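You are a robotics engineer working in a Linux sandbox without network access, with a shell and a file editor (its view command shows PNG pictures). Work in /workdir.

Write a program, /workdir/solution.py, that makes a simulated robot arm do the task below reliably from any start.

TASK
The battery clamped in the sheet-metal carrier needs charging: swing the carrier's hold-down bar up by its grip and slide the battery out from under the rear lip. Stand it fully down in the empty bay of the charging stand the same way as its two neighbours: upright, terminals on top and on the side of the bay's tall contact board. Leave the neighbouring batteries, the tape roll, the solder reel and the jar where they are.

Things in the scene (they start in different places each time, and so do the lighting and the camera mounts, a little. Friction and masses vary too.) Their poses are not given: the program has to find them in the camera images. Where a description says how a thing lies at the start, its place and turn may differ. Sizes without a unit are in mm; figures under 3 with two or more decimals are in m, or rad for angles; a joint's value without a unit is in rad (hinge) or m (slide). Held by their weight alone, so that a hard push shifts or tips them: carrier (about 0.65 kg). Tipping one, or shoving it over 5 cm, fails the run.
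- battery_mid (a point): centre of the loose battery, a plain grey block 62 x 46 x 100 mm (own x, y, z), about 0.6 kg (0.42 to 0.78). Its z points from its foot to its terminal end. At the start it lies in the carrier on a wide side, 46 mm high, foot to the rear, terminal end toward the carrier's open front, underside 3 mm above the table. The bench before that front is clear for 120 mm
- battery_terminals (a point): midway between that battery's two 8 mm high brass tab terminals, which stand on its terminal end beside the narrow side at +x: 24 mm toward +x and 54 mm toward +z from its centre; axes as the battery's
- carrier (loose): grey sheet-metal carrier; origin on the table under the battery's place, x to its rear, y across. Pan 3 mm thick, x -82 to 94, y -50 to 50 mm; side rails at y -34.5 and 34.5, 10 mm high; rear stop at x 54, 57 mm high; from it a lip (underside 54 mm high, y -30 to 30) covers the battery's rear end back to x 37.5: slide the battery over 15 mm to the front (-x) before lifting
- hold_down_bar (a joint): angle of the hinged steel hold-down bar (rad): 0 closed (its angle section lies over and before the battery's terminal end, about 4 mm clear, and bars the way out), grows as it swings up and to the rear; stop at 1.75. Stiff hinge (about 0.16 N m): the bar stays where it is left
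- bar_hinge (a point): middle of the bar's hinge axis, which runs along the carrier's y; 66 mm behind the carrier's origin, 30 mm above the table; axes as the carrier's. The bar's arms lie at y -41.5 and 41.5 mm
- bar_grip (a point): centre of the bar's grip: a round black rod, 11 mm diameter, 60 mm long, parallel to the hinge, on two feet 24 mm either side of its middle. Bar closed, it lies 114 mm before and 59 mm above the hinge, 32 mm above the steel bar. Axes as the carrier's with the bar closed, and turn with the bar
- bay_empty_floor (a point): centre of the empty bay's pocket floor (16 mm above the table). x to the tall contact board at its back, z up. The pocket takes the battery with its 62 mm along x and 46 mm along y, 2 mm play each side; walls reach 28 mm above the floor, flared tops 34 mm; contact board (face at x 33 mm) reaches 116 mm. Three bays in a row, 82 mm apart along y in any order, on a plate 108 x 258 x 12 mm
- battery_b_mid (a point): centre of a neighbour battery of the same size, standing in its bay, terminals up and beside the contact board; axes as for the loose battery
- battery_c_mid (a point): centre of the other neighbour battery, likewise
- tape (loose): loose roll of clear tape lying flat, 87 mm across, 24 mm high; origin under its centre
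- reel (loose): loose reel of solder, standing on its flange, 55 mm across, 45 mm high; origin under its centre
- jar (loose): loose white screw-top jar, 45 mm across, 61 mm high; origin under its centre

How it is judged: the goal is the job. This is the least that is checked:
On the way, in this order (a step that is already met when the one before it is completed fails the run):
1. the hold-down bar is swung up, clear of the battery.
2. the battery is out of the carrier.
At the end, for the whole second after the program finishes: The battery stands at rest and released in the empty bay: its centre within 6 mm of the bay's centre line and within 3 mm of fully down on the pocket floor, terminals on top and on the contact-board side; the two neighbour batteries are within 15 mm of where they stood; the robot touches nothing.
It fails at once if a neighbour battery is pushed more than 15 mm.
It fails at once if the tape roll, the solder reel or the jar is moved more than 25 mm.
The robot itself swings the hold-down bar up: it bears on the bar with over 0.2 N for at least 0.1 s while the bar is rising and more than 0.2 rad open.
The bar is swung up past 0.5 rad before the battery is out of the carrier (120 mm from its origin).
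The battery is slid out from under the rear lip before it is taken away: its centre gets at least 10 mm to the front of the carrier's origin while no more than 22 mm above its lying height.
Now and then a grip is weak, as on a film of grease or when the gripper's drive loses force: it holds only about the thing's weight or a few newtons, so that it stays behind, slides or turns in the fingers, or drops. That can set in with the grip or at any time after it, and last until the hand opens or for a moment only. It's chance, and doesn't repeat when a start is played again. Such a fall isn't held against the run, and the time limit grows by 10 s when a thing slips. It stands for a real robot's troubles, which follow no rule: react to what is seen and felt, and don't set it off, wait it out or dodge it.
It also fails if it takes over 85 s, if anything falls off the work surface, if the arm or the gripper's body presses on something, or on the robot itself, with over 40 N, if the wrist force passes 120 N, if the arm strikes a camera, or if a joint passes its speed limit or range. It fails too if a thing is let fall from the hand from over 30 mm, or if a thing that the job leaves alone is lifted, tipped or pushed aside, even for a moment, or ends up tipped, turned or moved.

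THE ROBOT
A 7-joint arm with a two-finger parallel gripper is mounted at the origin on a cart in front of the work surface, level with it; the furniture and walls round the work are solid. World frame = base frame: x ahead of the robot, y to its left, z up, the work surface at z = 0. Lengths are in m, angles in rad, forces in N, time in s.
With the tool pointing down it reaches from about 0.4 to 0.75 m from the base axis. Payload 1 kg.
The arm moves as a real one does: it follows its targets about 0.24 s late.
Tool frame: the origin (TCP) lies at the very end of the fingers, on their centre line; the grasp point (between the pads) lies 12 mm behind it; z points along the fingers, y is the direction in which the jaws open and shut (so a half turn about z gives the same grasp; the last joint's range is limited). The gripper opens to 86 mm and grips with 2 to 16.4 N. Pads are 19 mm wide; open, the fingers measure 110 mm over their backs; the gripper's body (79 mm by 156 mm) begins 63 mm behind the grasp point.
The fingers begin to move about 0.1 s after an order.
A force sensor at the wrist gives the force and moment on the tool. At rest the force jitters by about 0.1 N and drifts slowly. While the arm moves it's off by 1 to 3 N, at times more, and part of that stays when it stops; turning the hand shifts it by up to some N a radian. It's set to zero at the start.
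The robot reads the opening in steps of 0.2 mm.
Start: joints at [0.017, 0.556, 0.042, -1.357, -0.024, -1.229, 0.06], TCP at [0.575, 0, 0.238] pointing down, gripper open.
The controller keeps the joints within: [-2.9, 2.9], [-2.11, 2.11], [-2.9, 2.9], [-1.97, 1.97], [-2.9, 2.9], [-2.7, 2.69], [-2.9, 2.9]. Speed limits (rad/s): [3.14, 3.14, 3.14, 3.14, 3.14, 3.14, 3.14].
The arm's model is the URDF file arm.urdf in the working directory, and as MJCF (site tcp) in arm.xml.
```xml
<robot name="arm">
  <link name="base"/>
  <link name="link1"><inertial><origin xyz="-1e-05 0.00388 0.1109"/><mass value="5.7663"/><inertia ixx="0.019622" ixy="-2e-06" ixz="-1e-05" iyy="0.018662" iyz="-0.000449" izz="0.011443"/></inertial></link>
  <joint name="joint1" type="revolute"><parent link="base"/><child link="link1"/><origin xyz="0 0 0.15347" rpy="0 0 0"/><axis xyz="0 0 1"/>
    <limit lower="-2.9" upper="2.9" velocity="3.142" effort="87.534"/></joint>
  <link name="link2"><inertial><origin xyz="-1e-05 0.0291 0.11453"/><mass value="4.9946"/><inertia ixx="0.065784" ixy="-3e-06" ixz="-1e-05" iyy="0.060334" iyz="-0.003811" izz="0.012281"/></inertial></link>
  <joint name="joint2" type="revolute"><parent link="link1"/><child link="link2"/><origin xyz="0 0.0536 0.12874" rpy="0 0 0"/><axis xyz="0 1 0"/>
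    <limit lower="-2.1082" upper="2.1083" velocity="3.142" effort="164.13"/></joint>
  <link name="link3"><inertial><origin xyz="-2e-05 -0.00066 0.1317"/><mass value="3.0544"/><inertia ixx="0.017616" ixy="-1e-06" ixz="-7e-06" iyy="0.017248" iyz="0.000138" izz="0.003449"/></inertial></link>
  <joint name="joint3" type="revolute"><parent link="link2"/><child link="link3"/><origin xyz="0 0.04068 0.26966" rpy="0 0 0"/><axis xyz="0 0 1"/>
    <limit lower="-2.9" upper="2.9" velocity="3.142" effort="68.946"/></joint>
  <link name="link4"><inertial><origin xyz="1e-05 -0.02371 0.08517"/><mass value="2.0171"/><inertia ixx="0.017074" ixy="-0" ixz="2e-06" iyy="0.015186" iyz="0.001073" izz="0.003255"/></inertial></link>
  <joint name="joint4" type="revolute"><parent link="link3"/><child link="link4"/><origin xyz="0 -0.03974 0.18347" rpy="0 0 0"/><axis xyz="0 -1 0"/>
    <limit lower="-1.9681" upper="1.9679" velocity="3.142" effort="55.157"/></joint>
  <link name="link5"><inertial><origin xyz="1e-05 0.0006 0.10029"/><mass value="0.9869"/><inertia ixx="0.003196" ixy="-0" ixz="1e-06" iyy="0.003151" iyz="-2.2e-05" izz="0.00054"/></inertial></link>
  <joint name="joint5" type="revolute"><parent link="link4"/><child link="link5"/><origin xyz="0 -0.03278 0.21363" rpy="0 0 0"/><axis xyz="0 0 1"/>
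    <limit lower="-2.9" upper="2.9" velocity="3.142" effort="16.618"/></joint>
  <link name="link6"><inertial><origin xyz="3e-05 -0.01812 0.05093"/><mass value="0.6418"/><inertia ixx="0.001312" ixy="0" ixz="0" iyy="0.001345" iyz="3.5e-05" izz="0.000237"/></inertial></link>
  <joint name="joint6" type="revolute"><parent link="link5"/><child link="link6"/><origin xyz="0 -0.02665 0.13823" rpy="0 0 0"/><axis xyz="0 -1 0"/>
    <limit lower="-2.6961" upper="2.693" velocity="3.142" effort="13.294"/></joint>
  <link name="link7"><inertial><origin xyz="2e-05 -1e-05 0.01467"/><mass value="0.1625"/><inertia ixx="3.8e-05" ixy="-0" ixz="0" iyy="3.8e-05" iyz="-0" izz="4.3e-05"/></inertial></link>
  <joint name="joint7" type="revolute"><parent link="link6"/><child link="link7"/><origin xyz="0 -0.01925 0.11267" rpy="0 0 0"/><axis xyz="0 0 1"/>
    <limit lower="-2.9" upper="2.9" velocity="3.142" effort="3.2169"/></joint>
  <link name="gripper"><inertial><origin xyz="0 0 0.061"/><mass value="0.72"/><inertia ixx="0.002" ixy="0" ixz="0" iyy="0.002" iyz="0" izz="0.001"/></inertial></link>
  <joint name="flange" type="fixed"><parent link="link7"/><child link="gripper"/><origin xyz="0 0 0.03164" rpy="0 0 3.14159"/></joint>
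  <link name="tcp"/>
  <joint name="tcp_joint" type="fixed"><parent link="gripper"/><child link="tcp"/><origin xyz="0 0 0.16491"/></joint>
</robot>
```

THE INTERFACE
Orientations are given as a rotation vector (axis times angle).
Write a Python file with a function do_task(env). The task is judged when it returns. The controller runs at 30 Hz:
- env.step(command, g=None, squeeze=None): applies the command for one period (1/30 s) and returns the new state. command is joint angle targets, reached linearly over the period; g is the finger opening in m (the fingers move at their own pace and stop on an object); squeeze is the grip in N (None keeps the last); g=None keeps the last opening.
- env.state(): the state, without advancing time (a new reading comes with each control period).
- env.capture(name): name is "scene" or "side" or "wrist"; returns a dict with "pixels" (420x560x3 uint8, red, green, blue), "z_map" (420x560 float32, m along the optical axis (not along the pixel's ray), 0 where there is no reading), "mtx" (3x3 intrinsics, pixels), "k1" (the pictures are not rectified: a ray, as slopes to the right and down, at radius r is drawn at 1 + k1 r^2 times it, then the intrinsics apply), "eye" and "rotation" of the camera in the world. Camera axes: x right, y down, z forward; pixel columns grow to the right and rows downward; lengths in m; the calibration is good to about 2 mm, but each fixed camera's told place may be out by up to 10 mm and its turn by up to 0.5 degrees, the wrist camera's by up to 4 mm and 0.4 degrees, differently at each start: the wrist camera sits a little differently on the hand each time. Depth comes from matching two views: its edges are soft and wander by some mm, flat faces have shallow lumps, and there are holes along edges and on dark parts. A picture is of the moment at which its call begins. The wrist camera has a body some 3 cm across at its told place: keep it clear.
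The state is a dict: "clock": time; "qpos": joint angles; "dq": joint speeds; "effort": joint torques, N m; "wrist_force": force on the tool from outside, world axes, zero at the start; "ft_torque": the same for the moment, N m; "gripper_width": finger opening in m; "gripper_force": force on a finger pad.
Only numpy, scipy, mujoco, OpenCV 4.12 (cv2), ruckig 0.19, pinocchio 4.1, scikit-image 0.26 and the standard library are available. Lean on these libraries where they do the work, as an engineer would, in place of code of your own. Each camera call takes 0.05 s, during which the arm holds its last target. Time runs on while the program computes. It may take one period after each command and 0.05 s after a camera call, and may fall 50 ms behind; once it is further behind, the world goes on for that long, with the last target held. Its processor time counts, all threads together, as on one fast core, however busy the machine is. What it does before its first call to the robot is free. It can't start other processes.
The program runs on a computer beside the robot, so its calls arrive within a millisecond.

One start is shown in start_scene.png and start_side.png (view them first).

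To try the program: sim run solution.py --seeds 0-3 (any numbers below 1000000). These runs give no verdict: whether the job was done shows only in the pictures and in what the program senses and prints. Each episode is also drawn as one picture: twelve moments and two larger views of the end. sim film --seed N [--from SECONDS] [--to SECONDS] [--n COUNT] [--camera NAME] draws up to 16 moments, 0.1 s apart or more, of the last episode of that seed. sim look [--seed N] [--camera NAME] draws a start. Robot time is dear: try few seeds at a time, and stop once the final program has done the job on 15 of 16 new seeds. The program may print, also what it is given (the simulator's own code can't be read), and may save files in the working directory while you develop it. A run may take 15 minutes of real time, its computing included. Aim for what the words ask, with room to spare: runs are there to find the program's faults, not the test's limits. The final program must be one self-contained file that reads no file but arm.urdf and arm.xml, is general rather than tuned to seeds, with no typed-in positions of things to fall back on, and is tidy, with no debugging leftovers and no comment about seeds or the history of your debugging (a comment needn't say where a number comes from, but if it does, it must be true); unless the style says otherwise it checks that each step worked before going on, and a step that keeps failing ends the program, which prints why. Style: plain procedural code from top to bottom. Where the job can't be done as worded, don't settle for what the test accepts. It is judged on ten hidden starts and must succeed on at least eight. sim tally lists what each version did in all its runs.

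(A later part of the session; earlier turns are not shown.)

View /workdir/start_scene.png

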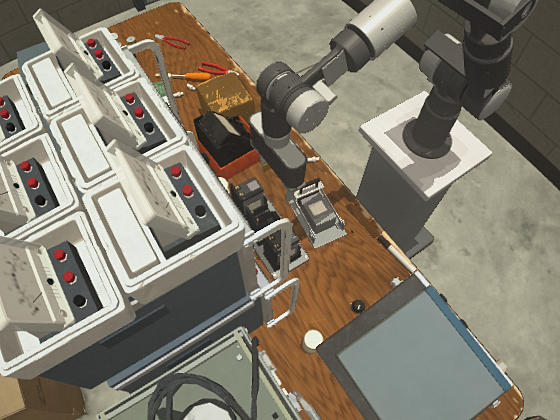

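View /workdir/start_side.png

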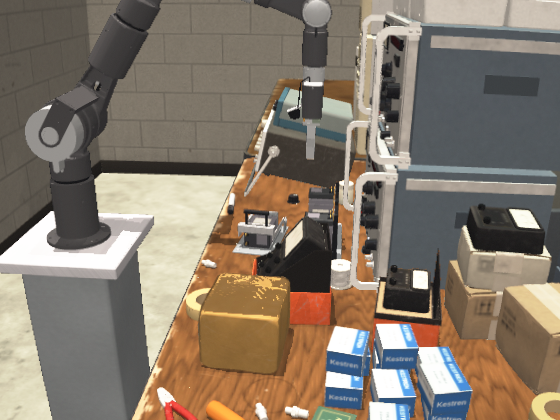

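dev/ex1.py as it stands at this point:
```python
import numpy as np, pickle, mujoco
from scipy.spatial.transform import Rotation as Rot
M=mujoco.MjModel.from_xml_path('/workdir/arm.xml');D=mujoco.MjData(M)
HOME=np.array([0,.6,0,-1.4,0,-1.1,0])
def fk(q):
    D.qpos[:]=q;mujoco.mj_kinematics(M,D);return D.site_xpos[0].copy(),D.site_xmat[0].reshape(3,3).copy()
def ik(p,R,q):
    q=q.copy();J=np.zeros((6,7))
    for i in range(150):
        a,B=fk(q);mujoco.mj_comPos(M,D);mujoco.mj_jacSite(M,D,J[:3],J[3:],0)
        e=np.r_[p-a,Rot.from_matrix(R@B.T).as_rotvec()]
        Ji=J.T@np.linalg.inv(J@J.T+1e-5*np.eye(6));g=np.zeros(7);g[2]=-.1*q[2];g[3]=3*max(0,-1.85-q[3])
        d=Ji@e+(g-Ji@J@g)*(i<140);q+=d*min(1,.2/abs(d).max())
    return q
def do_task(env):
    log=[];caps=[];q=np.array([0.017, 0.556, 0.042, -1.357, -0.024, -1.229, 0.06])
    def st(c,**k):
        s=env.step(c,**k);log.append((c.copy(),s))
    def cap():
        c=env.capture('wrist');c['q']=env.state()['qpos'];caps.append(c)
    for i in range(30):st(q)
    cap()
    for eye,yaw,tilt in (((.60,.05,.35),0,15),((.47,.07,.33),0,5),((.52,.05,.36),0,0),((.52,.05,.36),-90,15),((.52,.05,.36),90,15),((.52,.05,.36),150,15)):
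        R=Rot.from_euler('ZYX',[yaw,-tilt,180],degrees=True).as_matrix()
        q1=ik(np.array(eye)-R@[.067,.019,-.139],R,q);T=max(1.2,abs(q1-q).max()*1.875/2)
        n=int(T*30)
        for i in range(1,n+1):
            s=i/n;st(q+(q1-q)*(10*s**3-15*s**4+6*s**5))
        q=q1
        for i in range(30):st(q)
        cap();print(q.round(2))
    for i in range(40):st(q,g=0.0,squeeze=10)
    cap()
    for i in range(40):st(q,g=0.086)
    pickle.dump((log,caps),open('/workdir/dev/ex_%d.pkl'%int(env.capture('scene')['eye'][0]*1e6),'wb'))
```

```bash
cd /workdir; cat > solution.py <<'E'
"""Move the battery from its carrier into the empty bay of the charging stand.

The arm finds the stand and the carrier by fitting box models to wrist-camera depth and
swings the bar up. It takes the lying battery with a slanted hand, slides it out and stands
it on the bench. The contact board leaves no room for that grip, so it takes the battery
again from above and lowers it into the bay. After every step it looks where the battery
really is and goes on from there.

Poses are 4 x 4 matrices. Box tables are in mm, everything else is in m, rad, N and s.
"""
import itertools
import os

import cv2
import mujoco
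import numpy as np
import pinocchio as pin
import ruckig
from scipy import fft, ndimage
from scipy.spatial import cKDTree

inv = np.linalg.inv
norm = np.linalg.norm
cv2.setNumThreads(1)

MODEL = mujoco.MjModel.from_xml_path("arm.xml" if os.path.exists("arm.xml") else "/workdir/arm.xml")
DATA = mujoco.MjData(MODEL)
JOINT_LIMIT = MODEL.jnt_range[:, 1] - 0.03
PERIOD = 1 / 30
TIME_LIMIT = 85.0
JOINT_SPEED = np.array([1.3, 1.1, 1.3, 1.3, 2.0, 2.0, 2.3])
OPEN = 0.086
FIRM = 16.4
PAD_DEPTH = 0.012                       # grasp point behind the TCP
HALF = np.array([0.031, 0.023, 0.050])  # half sizes of the battery
BAY_PITCH = 0.082
BAY_FLOOR = 0.016
BAR_UP = 1.62


# ---------------------------------------------------------------- geometry

def shift(x=0.0, y=0.0, z=0.0):
    T = np.eye(4)
    T[:3, 3] = x, y, z
    return T


def turn(x=0.0, y=0.0, z=0.0):
    """Pose of a pure rotation, given as a rotation vector."""
    T = np.eye(4)
    T[:3, :3] = pin.exp3(np.array([x, y, z], float))
    return T


def frame(origin, x_axis, z_axis):
    T = shift(*origin)
    T[:3, :3] = np.c_[x_axis, np.cross(z_axis, x_axis), z_axis]
    return T


def to_world(T, points):
    return points @ T[:3, :3].T + T[:3, 3]


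def to_local(T, points):
    return (points - T[:3, 3]) @ T[:3, :3]


def heading(T):
    return np.arctan2(T[1, 0], T[0, 0])


def difference(A, B):
    """Translation and rotation vector, in world axes, that take pose A to pose B."""
    return B[:3, 3] - A[:3, 3], pin.log3(B[:3, :3] @ A[:3, :3].T)


def displaced(T, move, spin):
    """The pose moved by a world vector and turned about its own origin."""
    out = turn(*spin) @ T
    out[:3, 3] = T[:3, 3] + move
    return out


def between(A, B, share):
    move, spin = difference(A, B)
    return displaced(A, share * move, share * spin)


def boxes(*rows):
    """Rows of (x0, x1, y0, y1, z0, z1) in mm as an n x 3 x 2 array in m."""
    return np.array(rows, float).reshape(-1, 3, 2) / 1000


def inside(points, shape, margin=0.0):
    hit = np.zeros(points.shape[:-1], bool)
    for box in shape:
        hit |= ((points > box[:, 0] - margin) & (points < box[:, 1] + margin)).all(-1)
    return hit


def surface_points(shape, spacing=0.009):
    out = []
    for box in shape:
        axes = [np.linspace(lo, hi, int((hi - lo) / spacing) + 2) for lo, hi in box]
        grid = np.stack(np.meshgrid(*axes), -1).reshape(-1, 3)
        out.append(grid[((grid == box[:, 0]) | (grid == box[:, 1])).any(1)])
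    return np.vstack(out)


def thinned(points, cell, least=1):
    """One point from each cubic cell that holds at least `least` points."""
    key = (np.floor(points / cell).astype(np.int64) + 2048) @ [1, 4096, 4096 ** 2]
    _, first, count = np.unique(key, return_index=True, return_counts=True)
    return points[first[count >= least]]


# ---------------------------------------------------------------- shapes

BATTERY = np.c_[-HALF, HALF][None]
BATTERY_POINTS = surface_points(BATTERY)
CARRIER = boxes((-82, 94, -50, 50, 0, 3), (37.5, 57, -30, 30, 54, 57), (54, 57, -30, 30, 3, 57),
                (-50, 54, 33, 36, 3, 10), (-50, 54, -36, -33, 3, 10),
                (58, 76, 38, 48, 3, 38), (58, 76, -48, -38, 3, 38))
BAR = boxes((-57, -38, -43, 43, 53, 60), (-57, -54, -43, 43, 38, 60), (-53, -43, -30, 30, 84, 94),
            (-51, -45, 21, 27, 60, 84), (-51, -45, -27, -21, 60, 84),
            (-54, 66, 40, 43, 24, 38), (-54, 66, -43, -40, 24, 38))
CLOSED_CARRIER = np.vstack([CARRIER, BAR, boxes((-50, 50, -31, 31, 3, 49))])
HINGE = shift(0.066, 0, 0.030)
GRIP = np.array([-0.048, 0, 0.089])

# The robot, with room to spare: hand body, its bracket, camera and last link in the tool
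# frame, then the arm's links in their own frames.
HAND = boxes((-34, 34, -88, 88, -175, -69), (-66, -20, -40, 40, -165, -72),
             (40, 94, -8, 46, -173, -118), (-42, 42, -42, 42, -270, -165))
LINKS = {"link6": boxes((-50, 50, -62, 95, -50, 50)), "link5": boxes((-58, 58, -62, 62, 0, 110)),
         "link4": boxes((-70, 70, -105, 40, -75, 215)), "link3": boxes((-80, 80, -80, 90, -100, 250))}


def stand_shape(empty=None):
    rows = [(-54, 54, -129, 129, 0, 12)]
    for bay in (-1, 0, 1):
        y = 82 * bay
        rows += [(33, 41, y - 29, y + 29, 12, 132), (-38, -33, y - 25, y + 25, 12, 48),
                 (-33, 33, y - 30, y - 25, 12, 48), (-33, 33, y + 25, y + 30, 12, 48),
                 (-33, 33, y - 25, y + 25, 12, 16) if bay == empty else (-31, 31, y - 23, y + 23, 16, 116)]
    return boxes(*rows)


def bar_pose(carrier, angle):
    return carrier @ HINGE @ turn(y=angle) @ inv(HINGE)


def finger_shape(opening):
    gap = opening * 500
    return boxes((-12, 12, gap - 2, gap + 14, -75, 0), (-12, 12, -gap - 14, -gap + 2, -75, 0))


def grasp_pose(site, lean, spin):
    """Tool pose reaching down the site's z axis, the wrist leaning toward the site's +x."""
    return site @ turn(y=lean) @ turn(z=spin) @ turn(x=np.pi) @ shift(z=PAD_DEPTH)


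def seat_pose(stand, empty):
    """Pose of a battery standing fully down in the empty bay."""
    return stand @ shift(0, BAY_PITCH * empty, BAY_FLOOR + HALF[2])


def underside(battery):
    """Height of the battery's lowest corner."""
    return battery[2, 3] - np.abs(battery[2, :3]) @ HALF


# ---------------------------------------------------------------- kinematics and planning

def tool_pose(q):
    DATA.qpos[:] = q
    mujoco.mj_kinematics(MODEL, DATA)
    T = shift(*DATA.site_xpos[0])
    T[:3, :3] = DATA.site_xmat[0].reshape(3, 3)
    return T


def solve(goal, q, rounds, swivel):
    """Damped least-squares IK. The spare joint swings the elbow out to keep off the limits."""
    J = np.zeros((6, 7))
    for i in range(rounds + 8):
        error = np.concatenate(difference(tool_pose(q), goal))
        if i >= rounds and norm(error) < 2e-4:
            return q
        mujoco.mj_comPos(MODEL, DATA)
        mujoco.mj_jacSite(MODEL, DATA, J[:3], J[3:], 0)
        pseudo = J.T @ inv(J @ J.T + 1e-5 * np.eye(6))
        step = pseudo @ error
        if i < rounds:
            wish = -12 * np.sign(q) * np.maximum(np.abs(q) - JOINT_LIMIT + 0.13, 0)
            wish[2] -= 0.15 * q[2]
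            wish[4] -= 0.02 * q[4]
            wish[6] = 0
            wish -= pseudo @ (J @ wish)
            step += wish * min(1, swivel / (norm(wish) + 1e-9))
        q = q + step * min(1, 0.4 / (np.abs(step).max() + 1e-9))
    return None


def posture(goal):
    """Elbow-up joint angles for a tool pose, or None if it is out of reach."""
    q = solve(goal, np.array([0.4, 0.6, -0.3, -1.6, 0.0, -0.9, -heading(goal)]), 25, 0.2)
    if q is None:
        return None
    q[6] = (q[6] + np.pi) % (2 * np.pi) - np.pi
    return q if (np.abs(q) < JOINT_LIMIT).all() else None


def trace(q, poses):
    """Joint path that takes the tool in straight lines through the poses, or None."""
    path, start = [q], tool_pose(q)
    for goal in poses:
        move, spin = difference(start, goal)
        count = int(max(norm(move) / 0.007, norm(spin) / 0.05)) + 1
        swivel = 0.03 * max(norm(move) / 0.007, norm(spin) / 0.05) / count
        for i in range(1, count + 1):
            q = solve(displaced(start, move * i / count, spin * i / count), q, 2, swivel)
            if q is None or (np.abs(q) > JOINT_LIMIT).any() or np.abs(q - path[-1]).max() > 0.3:
                return None
            path.append(q)
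        start = goal
    return np.array(path)


def depth_in(frames, shape, points):
    """How deep the table or any of the points reaches into boxes that each have their own frame."""
    half = (shape[:, :, 1] - shape[:, :, 0]) / 2
    axes = frames[:, :3, :3]
    centre = np.einsum("bij,bj->bi", axes, shape.mean(2)) + frames[:, :3, 3]
    depth = max(0.0, ((np.abs(axes[:, 2]) * half).sum(1) - centre[:, 2]).max())
    for b, near in enumerate(points.query_ball_point(centre, norm(half, axis=1), return_sorted=False)):
        if near:
            depth = max(depth, (half[b] - np.abs((points.data[near] - centre[b]) @ axes[b])).min(1).max())
    return depth


def hand_intrusion(tool, obstacles, opening):
    shape = np.vstack([HAND, finger_shape(opening)])
    return depth_in(np.array([tool] * len(shape)), shape, obstacles)


def intrusion(q, obstacles, opening, held=None):
    """How deep obstacles reach into the robot's margin; `held` is the battery in the tool frame."""
    tool = tool_pose(q)
    shape = [*LINKS.values(), HAND, finger_shape(opening)]
    frames = [frame(DATA.body(n).xpos, DATA.body(n).xmat[0::3], DATA.body(n).xmat[2::3]) for n in LINKS]
    frames += [tool] * (len(HAND) + 2)
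    if held is not None:
        shape.append(BATTERY + [-0.005, 0.005])
        frames.append(tool @ held)
    return depth_in(np.array(frames), np.vstack(shape), obstacles)


def is_clear(path, obstacles, opening, held=None, allowed=0.0):
    return path is not None and all(intrusion(q, obstacles, opening, held) <= allowed for q in path[::-2])


def obstacle_tree(world, with_bar=True, with_battery=True):
    parts = [world["clutter"], to_world(world["stand"], surface_points(stand_shape(world["empty"])))]
    if world["carrier"] is not None:
        parts.append(to_world(world["carrier"], surface_points(CARRIER)))
        if with_bar:
            parts.append(to_world(bar_pose(world["carrier"], world["bar"]), surface_points(BAR)))
        if with_battery:
            parts.append(to_world(world["battery"], BATTERY_POINTS))
    return cKDTree(np.vstack(parts))


def joint_line(*corners):
    legs = [np.linspace(a, b, int(np.abs((b - a) / JOINT_SPEED).max() / 0.015) + 2)[1:]
            for a, b in zip(corners, corners[1:])]
    return np.vstack([corners[0], *legs])


def route(start, goal, obstacles):
    """Clear joint path for the empty hand: direct if possible, else over the top."""
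    allowed = intrusion(start, obstacles, OPEN) + 0.001
    for rises in ((0, 0), (0, 0.06), (0.06, 0), (0.06, 0.06), (0.13, 0.13), (0.2, 0.2)):
        vias = [solve(shift(z=rise) @ tool_pose(q), q, 6, 0.05) for q, rise in zip((start, goal), rises) if rise]
        if all(q is not None and (np.abs(q) < JOINT_LIMIT).all() for q in vias):
            path = joint_line(start, *vias, goal)
            if is_clear(path, obstacles, OPEN, allowed=allowed):
                return path
    return None


# ---------------------------------------------------------------- motion

def tick(arm, q=None, **gripper):
    if q is not None:
        arm["q"] = q
    arm["state"] = arm["env"].step(arm["q"], **gripper)
    return arm["state"]


def settle(arm, tolerance=0.0012, stop=None):
    """Wait until the tool has caught up with its target. False if `stop` ended the wait."""
    goal = tool_pose(arm["q"])
    for _ in range(30):
        state = tick(arm)
        if stop and stop(state):
            return False
        move, spin = difference(tool_pose(state["qpos"]), goal)
        if norm(move) < tolerance and norm(spin) < 6 * tolerance and np.abs(state["dq"]).max() < 30 * tolerance:
            break
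    return True


def follow(arm, path, speed=0.4, spin_speed=2.3, stop=None, tolerance=0.0012):
    """Run a joint path smoothly. Returns False if `stop(state)` ended it early."""
    poses = [tool_pose(q) for q in path]
    steps = np.array([[norm(d) for d in difference(a, b)] for a, b in zip(poses, poses[1:])])
    cost = np.c_[steps / [speed, spin_speed], np.abs(np.diff(path, axis=0)) / JOINT_SPEED].max(1)
    progress = np.r_[0, np.cumsum(cost + 1e-6)]
    request, profile = ruckig.InputParameter(1), ruckig.Trajectory(1)
    request.target_position = [progress[-1]]
    request.max_velocity, request.max_acceleration, request.max_jerk = [1.0], [3.5], [40.0]
    ruckig.Ruckig(1).calculate(request, profile)
    times = np.clip(np.arange(-PERIOD, profile.duration + 2 * PERIOD, PERIOD), 0, profile.duration)
    along = [profile.at_time(t)[0][0] for t in times]
    targets = np.column_stack([np.interp(along, progress, joint) for joint in path.T])
    for q in ndimage.uniform_filter1d(targets, 5, axis=0, mode="nearest"):
        state = tick(arm, q)
        if stop and stop(state):
            return False
    arm["q"] = path[-1]
    return settle(arm, tolerance, stop)


def move_straight(arm, poses, **options):
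    path = trace(arm["q"], poses)
    return path is not None and follow(arm, path, **options)


def set_fingers(arm, opening, squeeze=FIRM):
    """Order an opening, wait for the fingers to stop and return where they did."""
    widths = []
    while len(widths) < 8 or (abs(widths[-1] - widths[-3]) > 0.0005 and len(widths) < 45):
        widths.append(tick(arm, g=opening, squeeze=squeeze)["gripper_width"])
    return widths[-1]


def let_go(arm, opening, distance):
    """Open the fingers and draw them back along their own length, or upward if that is out of reach."""
    set_fingers(arm, opening)
    tool = tool_pose(arm["q"])
    for goal in (tool @ shift(z=-distance), shift(z=distance) @ tool):
        if move_straight(arm, [goal], speed=0.2, tolerance=0.01):
            break
    tick(arm, g=OPEN)


def lower_until_contact(arm, goal):
    """Lower the held battery toward a tool pose and stop once something else carries its weight."""
    carried = arm["state"]["wrist_force"][2]
    if not move_straight(arm, [goal], speed=0.03, stop=lambda s: s["wrist_force"][2] - carried > 9.0):
        target = tool_pose(arm["q"])
        target[2, 3] = max(target[2, 3], tool_pose(arm["state"]["qpos"])[2, 3] - 0.001)
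        move_straight(arm, [target], tolerance=0.003)


# ---------------------------------------------------------------- seeing

RAYS = {}
MAP_CELL = 0.005
MAP_CORNER = np.array([0.16, -0.48])
MAP_SIZE = (128, 192)


def read_camera(arm, name):
    """A picture with its camera pose, its world points and the mask of those away from depth edges."""
    view = dict(arm["env"].capture(name))
    z = view["z_map"]
    view["lens"] = np.array([view["k1"], 0, 0, 0])
    if name not in RAYS:
        pixels = np.mgrid[:z.shape[1], :z.shape[0]].T.reshape(-1, 1, 2).astype(np.float32)
        slopes = cv2.undistortPoints(pixels, view["mtx"], view["lens"]).reshape(*z.shape, 2)
        RAYS[name] = np.dstack([slopes, np.ones_like(z)])
    view["pose"] = shift(*view["eye"]) @ turn(*view["rotation"])
    view["points"] = to_world(view["pose"], RAYS[name] * z[..., None])
    spread = cv2.dilate(z, None) - cv2.erode(np.where(z > 0, z, np.float32(9)), None)
    view["valid"] = (z > 0) & (spread < 0.025 * z)
    return view


def wrist_view(arm):
    """A wrist picture without the hand, centred on the fingers and levelled on the table."""
    state = arm["env"].state()
    tool = tool_pose(state["qpos"])
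    view = read_camera(arm, "wrist")
    local = to_local(tool, view["points"])
    x, y, z = np.moveaxis(local, -1, 0)
    if "mount" not in arm:
        pads = y[view["valid"] & inside(local, boxes((-20, 20, -70, 70, -25, -8)))]
        arm["mount"] = inv(tool) @ view["pose"]
        arm["mount_error"] = (np.percentile(pads[pads < 0], 85) + np.percentile(pads[pads > 0], 10)) / 2
    fingers = (np.abs(y) > state["gripper_width"] / 2 - 0.005) & (np.abs(x) < 0.018) & (z < 0.007)
    view["valid"] &= ~((fingers | (z < -0.068)) & (np.abs(y) < 0.085))
    correction = shift(*(-arm["mount_error"] * tool[:3, 1]))
    eye = view["eye"]
    table = view["points"][view["valid"] & (np.abs(view["points"][..., 2]) < 0.008)][::20]
    if len(table) > 1500:
        terms, keep = np.c_[table[:, :2] - eye[:2], np.ones(len(table))], slice(None)
        for tolerance in (0.004, 0.002, 0.0015, 0.0015):
            plane = np.linalg.lstsq(terms[keep], table[keep, 2], rcond=None)[0]
            keep = np.abs(terms @ plane - table[:, 2]) < tolerance
        correction = correction @ displaced(shift(*eye), [0, 0, -plane[2]], [-plane[1], plane[0], 0]) @ shift(*-eye)
    view["pose"] = correction @ view["pose"]
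    view["points"] = to_world(correction, view["points"])
    view["cloud"] = view["points"][view["valid"]]
    view["tool"] = tool
    return view


def look_at(arm, world, target, spin, toward=(0, 0, 1), distance=0.3):
    """View a point from about the direction `toward`, with the hand's heading near `spin`."""
    obstacles = obstacle_tree(world)
    options = itertools.product((0, 0.5, -0.5, 1, -1, 1.6, -1.6, 3.1), (0, 0.2, -0.2, 0.4, -0.4), (0, 0.05, 0.1))
    for twist, slant, back in sorted(options, key=lambda o: abs(o[0]) + 2 * abs(o[1]) + 6 * o[2]):
        axis = np.add(toward, [slant, 0, 0])
        axis = axis / norm(axis)
        right = np.cross([np.cos(spin + twist), np.sin(spin + twist), 0], axis)
        camera = frame(target + (distance + back) * axis, right / norm(right), -axis)
        q = posture(camera @ turn(x=-0.15) @ inv(arm["mount"]))  # aimed past the fingers
        path = None if q is None else route(arm["q"], q, obstacles)
        if path is not None:
            follow(arm, path, tolerance=0.002)
            break
    return wrist_view(arm)


def height_map(points):
    """Highest point in each map cell; -1 where nothing was seen."""
    heights = np.full(MAP_SIZE, -1.0)
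    cell = np.floor((points[:, :2] - MAP_CORNER) / MAP_CELL).astype(int)
    keep = ((cell >= 0) & (cell < MAP_SIZE)).all(1)
    np.maximum.at(heights, tuple(cell[keep].T), points[keep, 2])
    return heights


def search(points, shape, levels):
    """Rough pose of a shape on the table, from matching its tops at the given heights."""
    heights = height_map(points)
    spectra = [fft.rfft2((heights > -1) * np.where(np.abs(heights - h) < 0.006, 1.0, -1.0)) for h in levels]
    reach = 30
    grid = np.moveaxis(np.mgrid[-reach:reach + 1, -reach:reach + 1], 0, -1) * MAP_CELL
    tops = np.max([inside(grid, [box[:2]]) * box[2, 1] for box in shape], axis=0)
    found = []
    for degrees in range(0, 360, 6):
        spun = cv2.warpAffine(tops, cv2.getRotationMatrix2D((reach, reach), degrees, 1), tops.shape,
                              flags=cv2.INTER_NEAREST)
        masks = [np.abs(spun - h) < 0.002 for h in levels]
        score = fft.irfft2(sum(s * fft.rfft2(m / np.sqrt(m.sum()), MAP_SIZE).conj() for s, m in zip(spectra, masks)))
        cell = (np.add(np.unravel_index(score.argmax(), MAP_SIZE), reach + 0.5)) % MAP_SIZE
        found.append((score.max(), *(MAP_CORNER + cell * MAP_CELL), np.radians(degrees)))
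    _, x, y, yaw = max(found)
    return shift(x, y) @ turn(z=yaw)


def face_offsets(points, shape, pose, eye):
    """World vectors to the points from the nearest of the shape's faces that look toward the eye."""
    local, eye = to_local(pose, points), to_local(pose, eye)
    box, axis, side = np.nonzero((eye[:, None] - shape) * [-1, 1] > 0)
    faces = shape[box]
    faces[np.arange(len(box)), axis] = shape[box, axis, side][:, None]
    offsets = local[:, None] - np.clip(local[:, None], faces[..., 0], faces[..., 1])
    nearest = np.einsum("pfi,pfi->pf", offsets, offsets).argmin(1)
    return offsets[np.arange(len(local)), nearest] @ pose[:3, :3].T


def fit(points, shape, pose, eye, free=(0, 1, 5), reach=0.012, count=1200):
    """Robust ICP of a shape over the `free` ones of (x, y, z, roll, pitch, yaw)."""
    points = points[::len(points) // 40000 + 1]
    bounds = np.c_[shape[:, :, 0].min(0), shape[:, :, 1].max(0)]
    points = points[inside(to_local(pose, points), [bounds], reach) & (points[:, 2] > 0.006)]
    points = points[::len(points) // count + 1]
    if len(points) < 30:
        return pose
    for scale in np.r_[np.geomspace(reach, 0.002, 9), [0.002] * 5]:
        offsets = face_offsets(points, shape, pose, eye)
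        gap = norm(offsets, axis=1) + 1e-9
        normal = offsets / gap[:, None]
        J = np.c_[normal, np.cross(points - pose[:3, 3], normal) / 0.05][:, free]
        weighted = J.T / (1 + (gap / scale) ** 2) ** 2
        step = np.zeros(6)
        step[list(free)] = np.linalg.solve(weighted @ J + 0.5 * np.eye(len(free)), weighted @ gap)
        pose = displaced(pose, step[:3], step[3:] / 0.05)
    return pose


def depth_beyond(view, points):
    """How far behind each of the points the camera saw a surface (NaN where it saw none)."""
    local = to_local(view["pose"], points)
    pixel = cv2.projectPoints(local, np.zeros(3), np.zeros(3), view["mtx"], view["lens"])[0][:, 0]
    seen = ndimage.map_coordinates(view["z_map"], pixel.T[::-1], order=0)
    return np.where((seen > 0) & (local[:, 2] > 0), seen - local[:, 2], np.nan)


def is_seen(view, shape, pose):
    """Whether the picture bears out a shape at a pose: surfaces where it is, few views through it."""
    beyond = depth_beyond(view, to_world(pose, surface_points(shape)))
    return np.mean(np.abs(beyond) < 0.004) > 0.15 and np.mean(beyond > 0.012) < 0.15


def best_battery(view, points, guesses):
    """Fit the battery to the points from each guess. Returns the best pose and its score (1 is perfect)."""
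    points = points[::len(points) // 700 + 1]
    core = surface_points(BATTERY + [0.002, -0.002])
    best = None, -np.inf
    for guess in guesses:
        pose = fit(points, BATTERY, guess, view["eye"], free=range(6), reach=0.02)
        if inside(to_local(pose, view["eye"]), BATTERY):
            continue
        explained = np.mean(norm(face_offsets(points, BATTERY, pose, view["eye"]), axis=1) < 0.003)
        score = explained - 4 * np.mean(depth_beyond(view, to_world(pose, core)) > 0.006)
        score -= 50 * max(0, -underside(pose) - 0.003)
        if score > best[1] + 0.02:
            best = pose, score
    return best


def block_guesses(points, eye):
    """Battery poses that put one of its faces on the largest flat patch of the points."""
    points = points[::len(points) // 700 + 1]
    a, b, c = np.random.default_rng(0).choice(points, (3, 60))
    normals = np.cross(b - a, c - a) + 1e-12
    normals /= norm(normals, axis=1, keepdims=True)
    on_plane = np.abs(points @ normals.T - (a * normals).sum(1)) < 0.0015
    patch = points[on_plane[:, on_plane.sum(0).argmax()]]
    middle = patch.mean(0)
    along, _, normal = np.linalg.svd(patch - middle, full_matrices=False)[2]
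    face = frame(middle, along, normal * np.sign(normal @ (eye - middle)))
    centre, _, degrees = cv2.minAreaRect(to_local(face, patch)[:, :2].astype(np.float32))
    face = face @ shift(*centre) @ turn(z=np.radians(degrees))
    ways_up = (turn(y=np.pi / 2), turn(x=np.pi / 2), turn())
    return [face @ shift(z=-depth) @ turn(z=spin) @ way for depth, way in zip(HALF, ways_up) for spin in (0, np.pi / 2)]


def spot_battery(view, world):
    """Pose of the battery's block, up to its symmetry, among what is new in the picture, or None."""
    points = view["points"][::2, ::2]
    new = view["valid"][::2, ::2] & (points[..., 2] > 0.007) & (points[..., 2] < 0.2)
    new[new] = np.isinf(cKDTree(world["clutter"]).query(points[new], distance_upper_bound=0.008)[0])
    for pose, shape in ((world["stand"], stand_shape(world["empty"])), (world["carrier"], CARRIER),
                        (bar_pose(world["carrier"], world["bar"]), BAR)):
        new[new] = ~inside(to_local(pose, points[new]), shape, 0.004)
    labels, _ = ndimage.label(ndimage.binary_closing(new))
    sizes = np.bincount(labels[new], minlength=1)
    best = None, 0.7
    for label in np.argsort(-sizes)[:4]:
        blob = points[new & (labels == label)]
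        if len(thinned(blob, 0.005)) > 70:
            found = best_battery(view, blob, [world["battery"]] + block_guesses(blob, view["eye"]))
            best = max(best, found, key=lambda f: f[1])
    return best[0]


def with_terminals(view, block):
    """The block's pose with its axes set by the brass terminals, or None if they are not in sight."""
    hsv = cv2.cvtColor(view["pixels"], cv2.COLOR_RGB2HSV)
    brass = view["points"][(cv2.inRange(hsv, (12, 90, 60), (32, 255, 255)) > 0) & (view["z_map"] > 0)]
    poses = [block @ flip for flip in (turn(), turn(x=np.pi), turn(y=np.pi), turn(z=np.pi))]
    counts = [inside(to_local(pose, brass), boxes((15, 28.5, -18, 18, 46, 61))).sum() for pose in poses]
    second, first = np.sort(counts)[-2:]
    return poses[np.argmax(counts)] if first >= 8 + 3 * second else None


def held_battery(arm, held):
    """Look at the battery between the fingers. Returns the picture and its pose, None if it is gone."""
    view = wrist_view(arm)
    gap = 500 * arm["state"]["gripper_width"] + 3
    local = to_local(view["tool"], view["cloud"][::3])
    local = local[(np.abs(local[:, 1]) < gap / 1000) & (norm(local - held[:3, 3], axis=1) < 0.075)]
    points = to_world(view["tool"], local)
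    points = points[points[:, 2] > 0.012]
    if gap < 23 or len(points) < 300:
        return view, None
    guesses = [view["tool"] @ turn(y=angle) @ held for angle in (0, 0.4, -0.4)]
    pose, score = best_battery(view, points, guesses)
    return view, pose if score > 0.5 else None


def bar_angle(view, carrier):
    """The opening angle at which the bar best matches the picture."""
    points = view["cloud"][::3]
    points = thinned(points[inside(to_local(carrier, points), boxes((-70, 160, -50, 50, 52, 175)))], 0.003)
    angles = np.arange(0, 1.78, 0.03)
    return angles[np.argmax([inside(to_local(bar_pose(carrier, a), points), BAR, 0.003).sum() for a in angles])]


# ---------------------------------------------------------------- steps of the job

def report(arm, text):
    print(f"{arm['env'].state()['clock']:5.1f} s  {text}")


def tall_surroundings(arm):
    """What the fixed cameras see above the level of the work, without the robot itself."""
    views = [read_camera(arm, name) for name in ("scene", "side")]
    points = np.vstack([view["points"][view["valid"]] for view in views])
    points = thinned(points[inside(points, boxes((250, 800, -600, 650, 145, 700)))], 0.012, least=5)
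    joints = [tool_pose(arm["q"])[:3, 3], *DATA.xpos[:0:-1]]
    spine = np.vstack([np.linspace(a, b, 10) for a, b in zip(joints, joints[1:])])
    return points[cKDTree(spine).query(points)[0] > 0.11]


def survey(arm):
    """Find the stand, its empty bay, the carrier and everything that has to be kept clear of."""
    stand_levels, carrier_levels = (0.012, 0.116, 0.132), (0.003, 0.049, 0.060, 0.094)
    cloud = thinned(wrist_view(arm)["cloud"], 0.003, least=2)
    tall = tall_surroundings(arm)
    world = {"stand": search(cloud, stand_shape(), stand_levels), "empty": None, "carrier": None, "bar": 0.0,
             "clutter": np.vstack([tall, thinned(cloud[cloud[:, 2] > 0.05], 0.01)])}

    for _ in range(3):
        view = look_at(arm, world, world["stand"][:3, 3] + [0, 0, 0.07], 0.0, toward=(-0.1, 0, 1))
        cloud = np.vstack([cloud, thinned(view["cloud"], 0.003, least=2)])
        stand = search(cloud, stand_shape(), stand_levels)
        local = to_local(stand, view["cloud"][::3])
        tops = [inside(local, boxes((-22, 15, y - 14, y + 14, 105, 125))).sum() for y in (-82, 0, 82)]
        world["empty"] = int(np.argmin(tops)) - 1
        shape = stand_shape(world["empty"])
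        world["stand"] = fit(view["cloud"], shape, stand, view["eye"])
        if sorted(tops)[1] > 50 + 5 * min(tops) and is_seen(view, shape, world["stand"]):
            break
    else:
        raise RuntimeError("no charging stand with one empty bay was found")

    for sideways in (0, 0, 0.15, -0.15):
        carrier = search(cloud, CLOSED_CARRIER, carrier_levels)
        view = look_at(arm, world, carrier[:3, 3] + [0, sideways, 0.04], 0.0, toward=carrier[:3, :3] @ [-0.25, 0, 1])
        cloud = np.vstack([cloud, thinned(view["cloud"], 0.003, least=2)])
        carrier = fit(view["cloud"], CLOSED_CARRIER, search(cloud, CLOSED_CARRIER, carrier_levels), view["eye"])
        if is_seen(view, CLOSED_CARRIER, carrier):
            break
    else:
        raise RuntimeError("the carrier was not found")

    clutter = cloud[(cloud[:, 2] > 0.006)
                    & ~inside(to_local(carrier, cloud), boxes((-90, 102, -58, 58, 0, 110)))
                    & ~inside(to_local(world["stand"], cloud), boxes((-60, 60, -135, 135, 0, 145)))]
    tall = tall[~inside(to_local(world["stand"], tall), boxes((-60, 50, -135, 135, 0, 170)))]
    bare = ndimage.binary_closing(np.abs(height_map(cloud)) < 0.006)
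    world.update(carrier=carrier, clutter=np.vstack([tall, thinned(clutter, 0.007, least=3)]), bare=bare,
                 battery=carrier @ frame([0, 0, 0.003 + HALF[1]], [0, 1, 0], [-1, 0, 0]))
    return world


def plan_bar_swing(q, world):
    """Paths to above the grip, onto it and round the hinge, the hand leaning with the bar."""
    obstacles, others = obstacle_tree(world), obstacle_tree(world, with_bar=False)
    carrier = world["carrier"]
    spins = sorted((np.pi / 2, -np.pi / 2), key=lambda s: -np.cos(heading(carrier) + s - heading(tool_pose(q))))
    for spin, last, first in itertools.product(spins, (0.55, 0.35), (-0.35, -0.15, 0.05)):
        poses = []
        for angle in np.linspace(world["bar"], BAR_UP, 33):
            grip = to_world(bar_pose(np.eye(4), angle), GRIP)
            poses.append(grasp_pose(carrier @ shift(*grip), np.interp(angle, [0, BAR_UP], [first, last]), spin))
        above = posture(poses[0] @ shift(z=-0.04))
        reach = None if above is None else trace(above, poses[:1])
        swing = None if reach is None else trace(reach[-1], poses[1:])
        if is_clear(swing, others, 0.03):
            transit = route(q, above, obstacles)
            if transit is not None:
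                return transit, reach, swing
    raise RuntimeError("the bar's grip is out of reach")


def look_into_carrier(arm, world):
    """View the carrier from its open front and bring its pose and the bar's angle up to date."""
    carrier = world["carrier"]
    view = look_at(arm, world, to_world(carrier, np.array([0.02, 0, 0.06])), heading(carrier),
                   toward=carrier[:3, :3] @ [-0.55, 0, 1])
    world["bar"] = bar_angle(view, carrier)
    shape = np.vstack([CARRIER, CLOSED_CARRIER[-1:]])
    points = view["cloud"][::3]
    points = points[~inside(to_local(bar_pose(carrier, world["bar"]), points), BAR, 0.005)]
    world["carrier"] = fit(points, shape, carrier, view["eye"])
    return view


def raise_bar(arm, world):
    """Swing the bar up by its grip. Returns the picture that shows it standing."""
    for _ in range(3):
        transit, reach, swing = plan_bar_swing(arm["q"], world)
        tick(arm, g=0.034)
        follow(arm, transit, tolerance=0.005)
        follow(arm, reach, speed=0.12)
        if 0.007 < set_fingers(arm, 0.0, squeeze=5.0) < 0.016:
            rest = arm["state"]["wrist_force"]
            follow(arm, swing, speed=0.11, tolerance=0.002, stop=lambda s: norm(s["wrist_force"] - rest) > 18)
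            world["bar"] = BAR_UP
        let_go(arm, 0.025, 0.045)
        view = look_into_carrier(arm, world)
        report(arm, f"the bar stands at {world['bar']:.2f} rad")
        if world["bar"] > 1.3:
            return view
    raise RuntimeError("the hold-down bar would not swing up")


def find_battery(arm, world, view=None):
    """Locate the battery and its terminals, looking first where it was last known to be."""
    last = world["battery"].copy()
    spin = np.clip(heading(last) if last[2, 2] > 0.7 else heading(tool_pose(arm["q"])), -2.3, 2.3)
    target = np.r_[last[:2, 3], 0.07]
    for offset in ((0, 0, 0), (-0.06, 0, 0.05), (0, -0.13, 0.05), (0, 0.13, 0.05)):
        view = view or look_at(arm, world, target + offset, spin, distance=0.26)
        block = spot_battery(view, world)
        if block is not None:
            break
        view, spin = None, 0.0
    else:
        raise RuntimeError("the battery is nowhere to be seen")

    world["battery"] = block
    battery = with_terminals(view, block)
    for end in sorted((block[:3, 2], -block[:3, 2]), key=lambda e: e[:2] @ (view["eye"] - block[:3, 3])[:2]):
        if battery is None and end[2] > -0.5:
            toward = 0.7 * end + [0, 0, 1]
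            view = look_at(arm, world, block[:3, 3] + HALF[2] * end, heading(tool_pose(arm["q"])), toward, 0.25)
            battery = with_terminals(view, fit(view["cloud"], BATTERY, block, view["eye"], range(3), 0.005))
    if battery is None:
        raise RuntimeError("the battery's terminals cannot be seen")
    world["battery"] = battery
    return view


def free_spots(world):
    """A few places on the bare bench to put the battery down: roomy and near, the best first."""
    cells = (np.moveaxis(np.indices(MAP_SIZE), 0, -1) + 0.5) * MAP_CELL + MAP_CORNER
    from_carrier = to_local(world["carrier"], np.dstack([cells, np.zeros(MAP_SIZE)]))
    room = ndimage.distance_transform_edt(world["bare"] & ~inside(from_carrier, CARRIER[:1], 0.002)) * MAP_CELL
    cost = norm(cells - world["battery"][:2, 3], axis=-1) - 2.5 * np.minimum(room, 0.08)
    cost[(room < 0.045) | (norm(from_carrier, axis=-1) < 0.13)] = np.inf
    spots = []
    while len(spots) < 4 and np.isfinite(cost.min()):
        spots.append(cells[np.unravel_index(cost.argmin(), MAP_SIZE)])
        cost[norm(cells - spots[-1], axis=-1) < 0.025] = np.inf
    return spots


def top_grasps(battery):
    """Tool poses on a standing battery's wide sides, leaning away from the terminals."""
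    return [grasp_pose(battery @ shift(z=0.014), lean, spin)
            for spin in (0, np.pi) for lean in (-0.26, -0.42, -0.12, 0.0)]


def plan_reach(grasp, obstacles):
    """Clear straight path of the open hand onto a grasp, or None."""
    if hand_intrusion(grasp, obstacles, 0.078) > 0:
        return None
    q = posture(grasp)
    for away in (grasp @ shift(z=-0.065), shift(z=0.06) @ grasp):
        path = None if q is None else trace(q, [away])
        if is_clear(path, obstacles, 0.078):
            return path[::-1]
    return None


def way_out(world):
    """Battery poses that free it where it lies: out from under the carrier's lip if need be, then up."""
    battery, carrier = world["battery"], world["carrier"]
    x, y, z = to_local(carrier, battery[:3, 3])
    poses = []
    if -0.03 < x < 0.02 and abs(y) < 0.015 and z < 0.04:
        battery = shift(*(carrier[:3, :3] @ [-0.036 - x, 0, 0.002])) @ battery
        poses.append(battery)
    return poses + [shift(z=0.018) @ battery]


def low_arc(start, goal, height):
    """Battery poses from start to goal that keep its lowest corner at about the given height."""
    poses = [between(start, goal, share) for share in np.linspace(0, 1, 13)]
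    return [shift(z=max(height, underside(start)) - underside(pose)) @ pose for pose in poses]


def plan_stand_up(q, world):
    """A grasp on the lying battery and a way to stand it on the bench with that grasp.

    If there is none, a way to lay it down elsewhere, turned so that the next grasp is easier.
    """
    battery = world["battery"]
    obstacles, others = obstacle_tree(world), obstacle_tree(world, with_battery=False)
    up = max((sign * battery[:3, i] for i in (0, 1) for sign in (1, -1)), key=lambda axis: axis[2])
    site = frame(battery[:3, 3], -battery[:3, 2], up)
    spots, exits = free_spots(world), way_out(world)

    options = []
    for (rank, spot), spin in itertools.product(enumerate(spots), (0, np.pi)):
        for lean, twist in itertools.product((-0.79, -0.93, -0.62, -0.48), np.arange(-4, 5) * 0.4):
            goal = shift(*spot) @ turn(z=heading(site) + twist) @ turn(y=np.pi / 2) @ inv(site) @ battery
            cost = 0.3 * rank + 2 * abs(lean + 0.79) + 0.3 * abs(twist) + 0.4 * abs(heading(goal)) + 0.1 * spin
            options.append((cost, lean, spin, goal))
        for lean, yaw in itertools.product((-0.25, 0, 0.3), (1.9, 2.3, -1.9, -2.3)):
            goal = shift(*spot) @ turn(z=yaw) @ inv(site) @ battery
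            options.append((10 + 0.3 * rank + abs(lean) - np.cos(yaw - heading(site)), lean, spin, goal))

    starts = {}
    for _, lean, spin, goal in sorted(options, key=lambda option: option[0]):
        grasp = grasp_pose(site @ shift(-0.001, 0, 0.005), lean, spin)
        hold = inv(battery) @ grasp
        if (lean, spin) not in starts:
            reach = plan_reach(grasp, others)
            lift = None if reach is None else trace(reach[-1], [pose @ hold for pose in exits])
            transit = route(q, reach[0], obstacles) if is_clear(lift, others, 0.066) else None
            starts[lean, spin] = transit, reach, lift
        transit, reach, lift = starts[lean, spin]
        goal = shift(z=-underside(goal)) @ goal
        if transit is None or any(hand_intrusion(goal @ hold @ shift(z=z), others, OPEN) > 0 for z in (0, -0.06)):
            continue
        if posture(goal @ hold) is None:
            continue
        if goal[2, 2] > 0.7 and all(plan_reach(top, others) is None for top in top_grasps(goal)[:2]):
            continue
        for height in (0.02, 0.07):
            carry = trace(lift[-1], [pose @ hold for pose in low_arc(exits[-1], goal, height)])
            if carry is None:
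                break
            if is_clear(carry[2:], others, 0.066, inv(hold)) and is_clear(trace(carry[-1], [goal @ hold]), others, OPEN):
                return transit, reach, [pose @ hold for pose in exits], carry, goal
    raise RuntimeError("there is no clear way to take the battery where it lies")


def take_battery(arm, transit, reach):
    """Close the fingers on the battery. Returns a test for having lost it, or None if they missed."""
    tick(arm, g=0.078)
    follow(arm, transit, tolerance=0.005)
    rest = arm["state"]["wrist_force"]
    if not follow(arm, reach, speed=0.13, stop=lambda s: norm(s["wrist_force"] - rest) > 12):
        return None
    width = set_fingers(arm, 0.0)
    if np.abs(width - 2 * HALF[:2]).min() > 0.005:
        return None
    return lambda state: state["gripper_width"] < width - 0.006


def squared_up(battery):
    """The battery turned the least way that puts one of its faces flat on the table."""
    up = max((sign * battery[:3, i] for i in range(3) for sign in (1, -1)), key=lambda axis: axis[2])
    axis = np.cross(up, [0, 0, 1])
    flat = displaced(battery, np.zeros(3), axis / (norm(axis) + 1e-9) * np.arccos(min(up[2], 1)))
    return shift(z=-underside(flat)) @ flat


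def stand_up(arm, world):
    """Take the lying battery, out of the carrier if it is there, and put it down on the bench."""
    transit, reach, exits, carry, goal = plan_stand_up(arm["q"], world)
    grasp = tool_pose(reach[-1])
    held = inv(grasp) @ world["battery"]
    lost = take_battery(arm, transit, reach)
    if lost is None:
        report(arm, "the fingers missed the battery")
        return let_go(arm, OPEN, 0.065)

    for pose in exits:
        move_straight(arm, [pose], speed=0.07, stop=lost, tolerance=0.003)
        view, battery = held_battery(arm, held)
        slip = None if battery is None else difference(view["tool"] @ held, battery)
        if slip is None or norm(slip[0]) > 0.009 or norm(slip[1]) > 0.2:
            report(arm, "the battery stayed behind")
            lower_until_contact(arm, shift(z=grasp[2, 3] - tool_pose(arm["q"])[2, 3]) @ tool_pose(arm["q"]))
            return let_go(arm, OPEN, 0.065)

    follow(arm, np.vstack([arm["q"], carry[1:]]), speed=0.15, spin_speed=1.0, stop=lost, tolerance=0.002)
    view, battery = held_battery(arm, held)
    world["battery"] = view["tool"] @ held
    if battery is None:
        report(arm, "the battery slipped on its way to the bench")
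    else:
        held = inv(view["tool"]) @ battery
        goal = squared_up(battery)
    if not lost(arm["state"]):
        others = obstacle_tree(world, with_battery=False)
        if not is_clear(trace(arm["q"], [goal @ inv(held)]), others, 0.066, allowed=0.005):
            goal = shift(z=-underside(view["tool"] @ held)) @ view["tool"] @ held
        if norm(difference(view["tool"] @ held, goal)[1]) > 0.06 or underside(view["tool"] @ held) > 0.03:
            move_straight(arm, [shift(z=0.012) @ goal @ inv(held)], speed=0.1, spin_speed=0.8)
        lower_until_contact(arm, shift(z=-0.002) @ goal @ inv(held))
        world["battery"] = goal
    return let_go(arm, OPEN, 0.07)


def plan_delivery(q, world):
    """A grasp on the standing battery and the lowest clear way to just above the empty bay."""
    battery = world["battery"]
    obstacles, others = obstacle_tree(world), obstacle_tree(world, with_battery=False)
    seat = seat_pose(world["stand"], world["empty"])
    hover = seat @ shift(-0.008, 0, 0.046)
    twist = (heading(battery) - heading(seat) + np.pi) % (2 * np.pi) - np.pi
    for grasp in top_grasps(battery):
        hold = inv(battery) @ grasp
        reach = plan_reach(grasp, others) if hand_intrusion(seat @ hold, others, 0.066) == 0 else None
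        transit = None if reach is None else route(q, reach[0], obstacles)
        if transit is None:
            continue
        for rise, front, angle in itertools.product((0, 0.015, 0.08, 0.125), (0.0, 0.04, 0.075),
                                                    (twist, twist - 2 * np.pi * np.sign(twist))):
            if abs(reach[-1, 6] + angle) > JOINT_LIMIT[6] + 0.5:
                continue
            over = shift(z=rise) @ hover
            lifted = displaced(over, np.r_[battery[:2, 3] - over[:2, 3], 0], [0, 0, angle])
            entry = over @ shift(x=-front)
            halfway = displaced(lifted, (entry - lifted)[:3, 3] / 2, [0, 0, -0.6 * angle])
            quarter = displaced(lifted, (entry - lifted)[:3, 3] / 4, [0, 0, -0.3 * angle])
            lift = trace(reach[-1], [shift(z=0.015) @ grasp])
            way = [pose @ hold for pose in (lifted, quarter, halfway, entry, over, hover)]
            carry = None if lift is None else trace(lift[-1], way)
            if carry is not None and is_clear(carry[5:], others, 0.05, inv(hold)):
                return transit, reach, lift, carry
    raise RuntimeError("there is no clear way to carry the battery to the bay")


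def put_in_bay(arm, world):
    """Take the standing battery from above, carry it over the empty bay and lower it in."""
    transit, reach, lift, carry = plan_delivery(arm["q"], world)
    grasp = tool_pose(reach[-1])
    held = inv(grasp) @ world["battery"]
    lost = take_battery(arm, transit, reach)
    if lost is None:
        report(arm, "the fingers missed the battery")
        return let_go(arm, 0.078, 0.065)

    follow(arm, lift, speed=0.08, stop=lost, tolerance=0.004)
    view, battery = held_battery(arm, held)
    if battery is None or norm(difference(view["tool"] @ held, battery)[0]) > 0.008:
        report(arm, "the battery stayed behind")
        lower_until_contact(arm, grasp)
        return let_go(arm, 0.078, 0.065)

    follow(arm, carry, speed=0.2, spin_speed=1.6, stop=lost)
    for _ in range(3):
        view, battery = held_battery(arm, held)
        world["battery"] = view["tool"] @ held
        if lost(arm["state"]):
            report(arm, "the battery slipped on its way to the bay")
            break
        if battery is not None:
            held = inv(view["tool"]) @ battery
        # The stand and the battery come from one picture, so errors of camera and arm cancel.
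        points = view["cloud"][::3]
        points = points[~inside(to_local(view["tool"] @ held, points), BATTERY, 0.009)]
        stand = fit(points, stand_shape(world["empty"]), world["stand"], view["eye"], (0, 1, 2, 5), 0.006)
        seat = seat_pose(stand, world["empty"])
        mouth = seat @ shift(-0.001, 0, 0.04) @ inv(held)
        move_straight(arm, [mouth], speed=0.06, spin_speed=0.6)
        lower_until_contact(arm, seat @ shift(z=-0.003) @ inv(held))
        world["battery"] = seat
        proud = (tool_pose(arm["state"]["qpos"]) @ held)[2, 3] - seat[2, 3]
        if proud < 0.008:
            break
        report(arm, f"the battery caught {proud * 1000:.0f} mm above the floor")
        move_straight(arm, [shift(z=0.006) @ mouth], speed=0.06)
    else:
        lower_until_contact(arm, seat @ inv(held))
        raise RuntimeError("the battery keeps catching on the bay")
    return let_go(arm, 0.066, 0.07)


def is_seated(view, world):
    stand = fit(view["cloud"], stand_shape(), world["stand"], view["eye"], (0, 1, 2, 5), 0.006)
    move, spin = difference(seat_pose(stand, world["empty"]), world["battery"])
    return norm(move[:2]) < 0.005 and abs(move[2]) < 0.0025 and norm(spin) < 0.15


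def do_task(env):
    state = env.state()
    arm = {"env": env, "state": state, "q": np.array(state["qpos"])}
    try:
        world = survey(arm)
        report(arm, "found the carrier and the empty bay")
        find_battery(arm, world, raise_bar(arm, world))
        for _ in range(7):
            if world["battery"][2, 2] > 0.8:
                put_in_bay(arm, world)
            else:
                stand_up(arm, world)
            view = find_battery(arm, world)
            report(arm, f"the battery is at {world['battery'][:3, 3].round(3)}")
            if is_seated(view, world):
                return report(arm, "done: the battery stands in the bay")
        raise RuntimeError("the battery is still not in the bay after seven grasps")
    except RuntimeError as reason:
        return report(arm, f"stopped: {reason}")
E
cat > dev/mk.py <<'E'
# builds dbg.py = solution + logging wrappers
src=open('/workdir/solution.py').read()
src+='''
import pickle as _pk, time as _t, traceback as _tb
_L={'steps':[],'caps':[],'ev':[]}
class _E:
    def __init__(s,e): s.e=e
    def state(s): return s.e.state()
    def step(s,q,**k):
        r=s.e.step(q,**k);_L['steps'].append((np.array(q),k,r));return r
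    def capture(s,n):
        st=s.e.state();c=s.e.capture(n);_L['caps'].append((n,st,c));return c
def _wrap(n,fmt=None):
    f=globals()[n]
    def g(*a,**k):
        t0=_env.state()['clock'];c0=_t.process_time();r=f(*a,**k)
        print('   [%5.1f-%5.1f cpu %.2f] %s %s'%(t0,_env.state()['clock'],_t.process_time()-c0,n,fmt(a,r) if fmt else ''));return r
    globals()[n]=g
def _p(T): return None if T is None else '%s h%.0f zz%.3f'%((T[:3,3]*1e3).round(1),np.degrees(heading(T)),T[2,2])
def _h(a,r):
    if r[1] is None: return 'NONE'
    m,s=difference(a[1],inv(r[0]['tool'])@r[1]);st=a[0]['state'];return 'd %s rot %s w %.1f gf %.1f F %s'%((m*1e3).round(1),np.degrees(s).round(1),st['gripper_width']*1e3,st['gripper_force'],st['wrist_force'].round(1))
def _s(a,r): _L['world']=dict(r);return 'stand %s empty %d carrier %s'%(_p(r['stand']),r['empty'],_p(r['carrier']))
_wrap('survey',_s);_wrap('plan_bar_swing');_wrap('look_into_carrier',lambda a,r:_p(a[1]['carrier']))
_wrap('plan_stand_up',lambda a,r:'goal %s lean %.0f'%(_p(r[-1]),np.degrees(np.arccos(-tool_pose(r[1][-1])[2,2]))));_wrap('plan_delivery',lambda a,r:'' if r is None else 'top %.3f'%max(tool_pose(q)[2,3] for q in r[-1]))
_wrap('held_battery',_h);_wrap('spot_battery',lambda a,r:_p(r));_wrap('lower_until_contact',lambda a,r:'F %s dz %.1f'%(a[0]['state']['wrist_force'].round(1),1e3*(tool_pose(a[0]['state']['qpos'])[2,3]-a[1][2,3])))
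_do=do_task
def do_task(env):
    global _env
    _env=_E(env)
    try:_do(_env)
    except Exception:print(_tb.format_exc())
    k=int([c for n,s,c in _L['caps'] if n=='scene'][0]['eye'][0]*1e6);print('log',k)
    _pk.dump(_L,open('/workdir/dev/log_%d.pkl'%k,'wb'))
'''
open('/workdir/dev/dbg.py','w').write(src)
E
cd dev; ln -sf ../arm.xml .; cat > t4.py <<'E'
import sys;sys.path.insert(0,'..')
from solution import *
import pickle,time
np.set_printoptions(suppress=True,linewidth=200,precision=2)
class E:
    def state(s):return {'qpos':s.c['q'],'gripper_width':.0856,'clock':0}
    def capture(s,n):return s.c
p=lambda T:np.r_[T[:3,3]*1e3,np.degrees(heading(T))]
for s,e in ((0,1),(1,-1),(2,-1)):
    log,caps=pickle.load(open(f'e{s}.pkl','rb'));env=E();arm={'env':env}
    for i,c in enumerate(caps[:7]):
        env.c=c;t=time.process_time();v=wrist_view(arm);t1=time.process_time()
        if i==0:
            cl=thinned(v['cloud'],.003,2);S=search(cl,stand_shape(),(0.012, 0.116, 0.132));C=search(cl,CLOSED_CARRIER,(0.003, 0.049, 0.060, 0.094));print(p(S),p(C),time.process_time()-t1)
        t2=time.process_time();a=fit(v['cloud'],stand_shape(e),S,v['eye']);b=fit(v['cloud'],CLOSED_CARRIER,C,v['eye'])
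        print(p(a),p(b),is_seen(v,stand_shape(e),a),is_seen(v,CLOSED_CARRIER,b),with_terminals(v,seat_pose(a,0)) is not None,round(t1-t,2),round(time.process_time()-t2,2))
E
OMP_NUM_THREADS=1 python3 t4.py
```

```text
[602.5  92.5   0.    0. ] [452.5 117.5   0.   78. ] 0.07990193200000006
[599.35  94.55   0.     3.53] [446.58 118.6    0.    79.23] False True True 0.07 0.06
[599.63  95.13   0.     2.95] [446.75 117.32   0.    79.97] False True True 0.02 0.05
[600.32  95.63   0.     2.97] [448.83 118.51   0.    78.71] False True False 0.02 0.06
[599.41  95.66   0.     3.13] [446.49 118.48   0.    79.01] False True False 0.01 0.06
[601.18  97.37   0.     3.11] [447.86 120.57   0.    79.54] True True False 0.01 0.06
[602.01  94.02   0.     2.98] [448.48 117.3    0.    79.11] True True True 0.01 0.05
[603.05  95.53   0.     2.96] [449.66 118.26   0.    79.36] True True True 0.02 0.06
[612.5  27.5   0.    0. ] [452.5 -17.5   0.   96. ] 0.0806605119999999
[608.5   27.15   0.     1.52] [447.76 -18.79   0.    97.36] False True True 0.02 0.05
[609.61  25.16   0.     1.37] [448.06 -18.35   0.    96.68] False False True 0.01 0.05
[610.83  26.51   0.     1.25] [450.37 -16.39   0.    96.74] False True False 0.01 0.05
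[610.72  26.29   0.     1.13] [447.93 -17.15   0.    96.8 ] False True False 0.02 0.06
[611.34  26.76   0.     1.69] [449.67 -16.8    0.    97.58] True True True 0.02 0.06
[611.43  26.14   0.     1.39] [448.45 -18.24   0.    96.95] False True True 0.02 0.06
[611.88  25.94   0.     1.31] [449.64 -17.63   0.    97.17] True True True 0.02 0.06
[607.5  42.5   0.    0. ] [432.5  62.5   0.  108. ] 0.07954751100000013
[607.32  41.33   0.    -0.32] [431.65  62.84   0.   107.99] False True True 0.02 0.05
[608.49  41.15   0.    -0.69] [431.28  61.89   0.   107.23] True True True 0.02 0.05
[608.24  41.31   0.    -0.69] [431.63  64.11   0.   109.91] False True False 0.02 0.06
[608.15  41.3    0.    -0.66] [430.47  63.31   0.   107.27] False True False 0.02 0.06
[610.76  42.79   0.    -0.34] [434.4   65.62   0.   107.69] True True True 0.02 0.05
[610.3   39.19   0.    -0.58] [432.24  60.76   0.   107.15] True True True 0.01 0.05
[611.96  39.22   0.    -0.29] [436.64  62.29   0.   109.65] True True True 0.02 0.06
```

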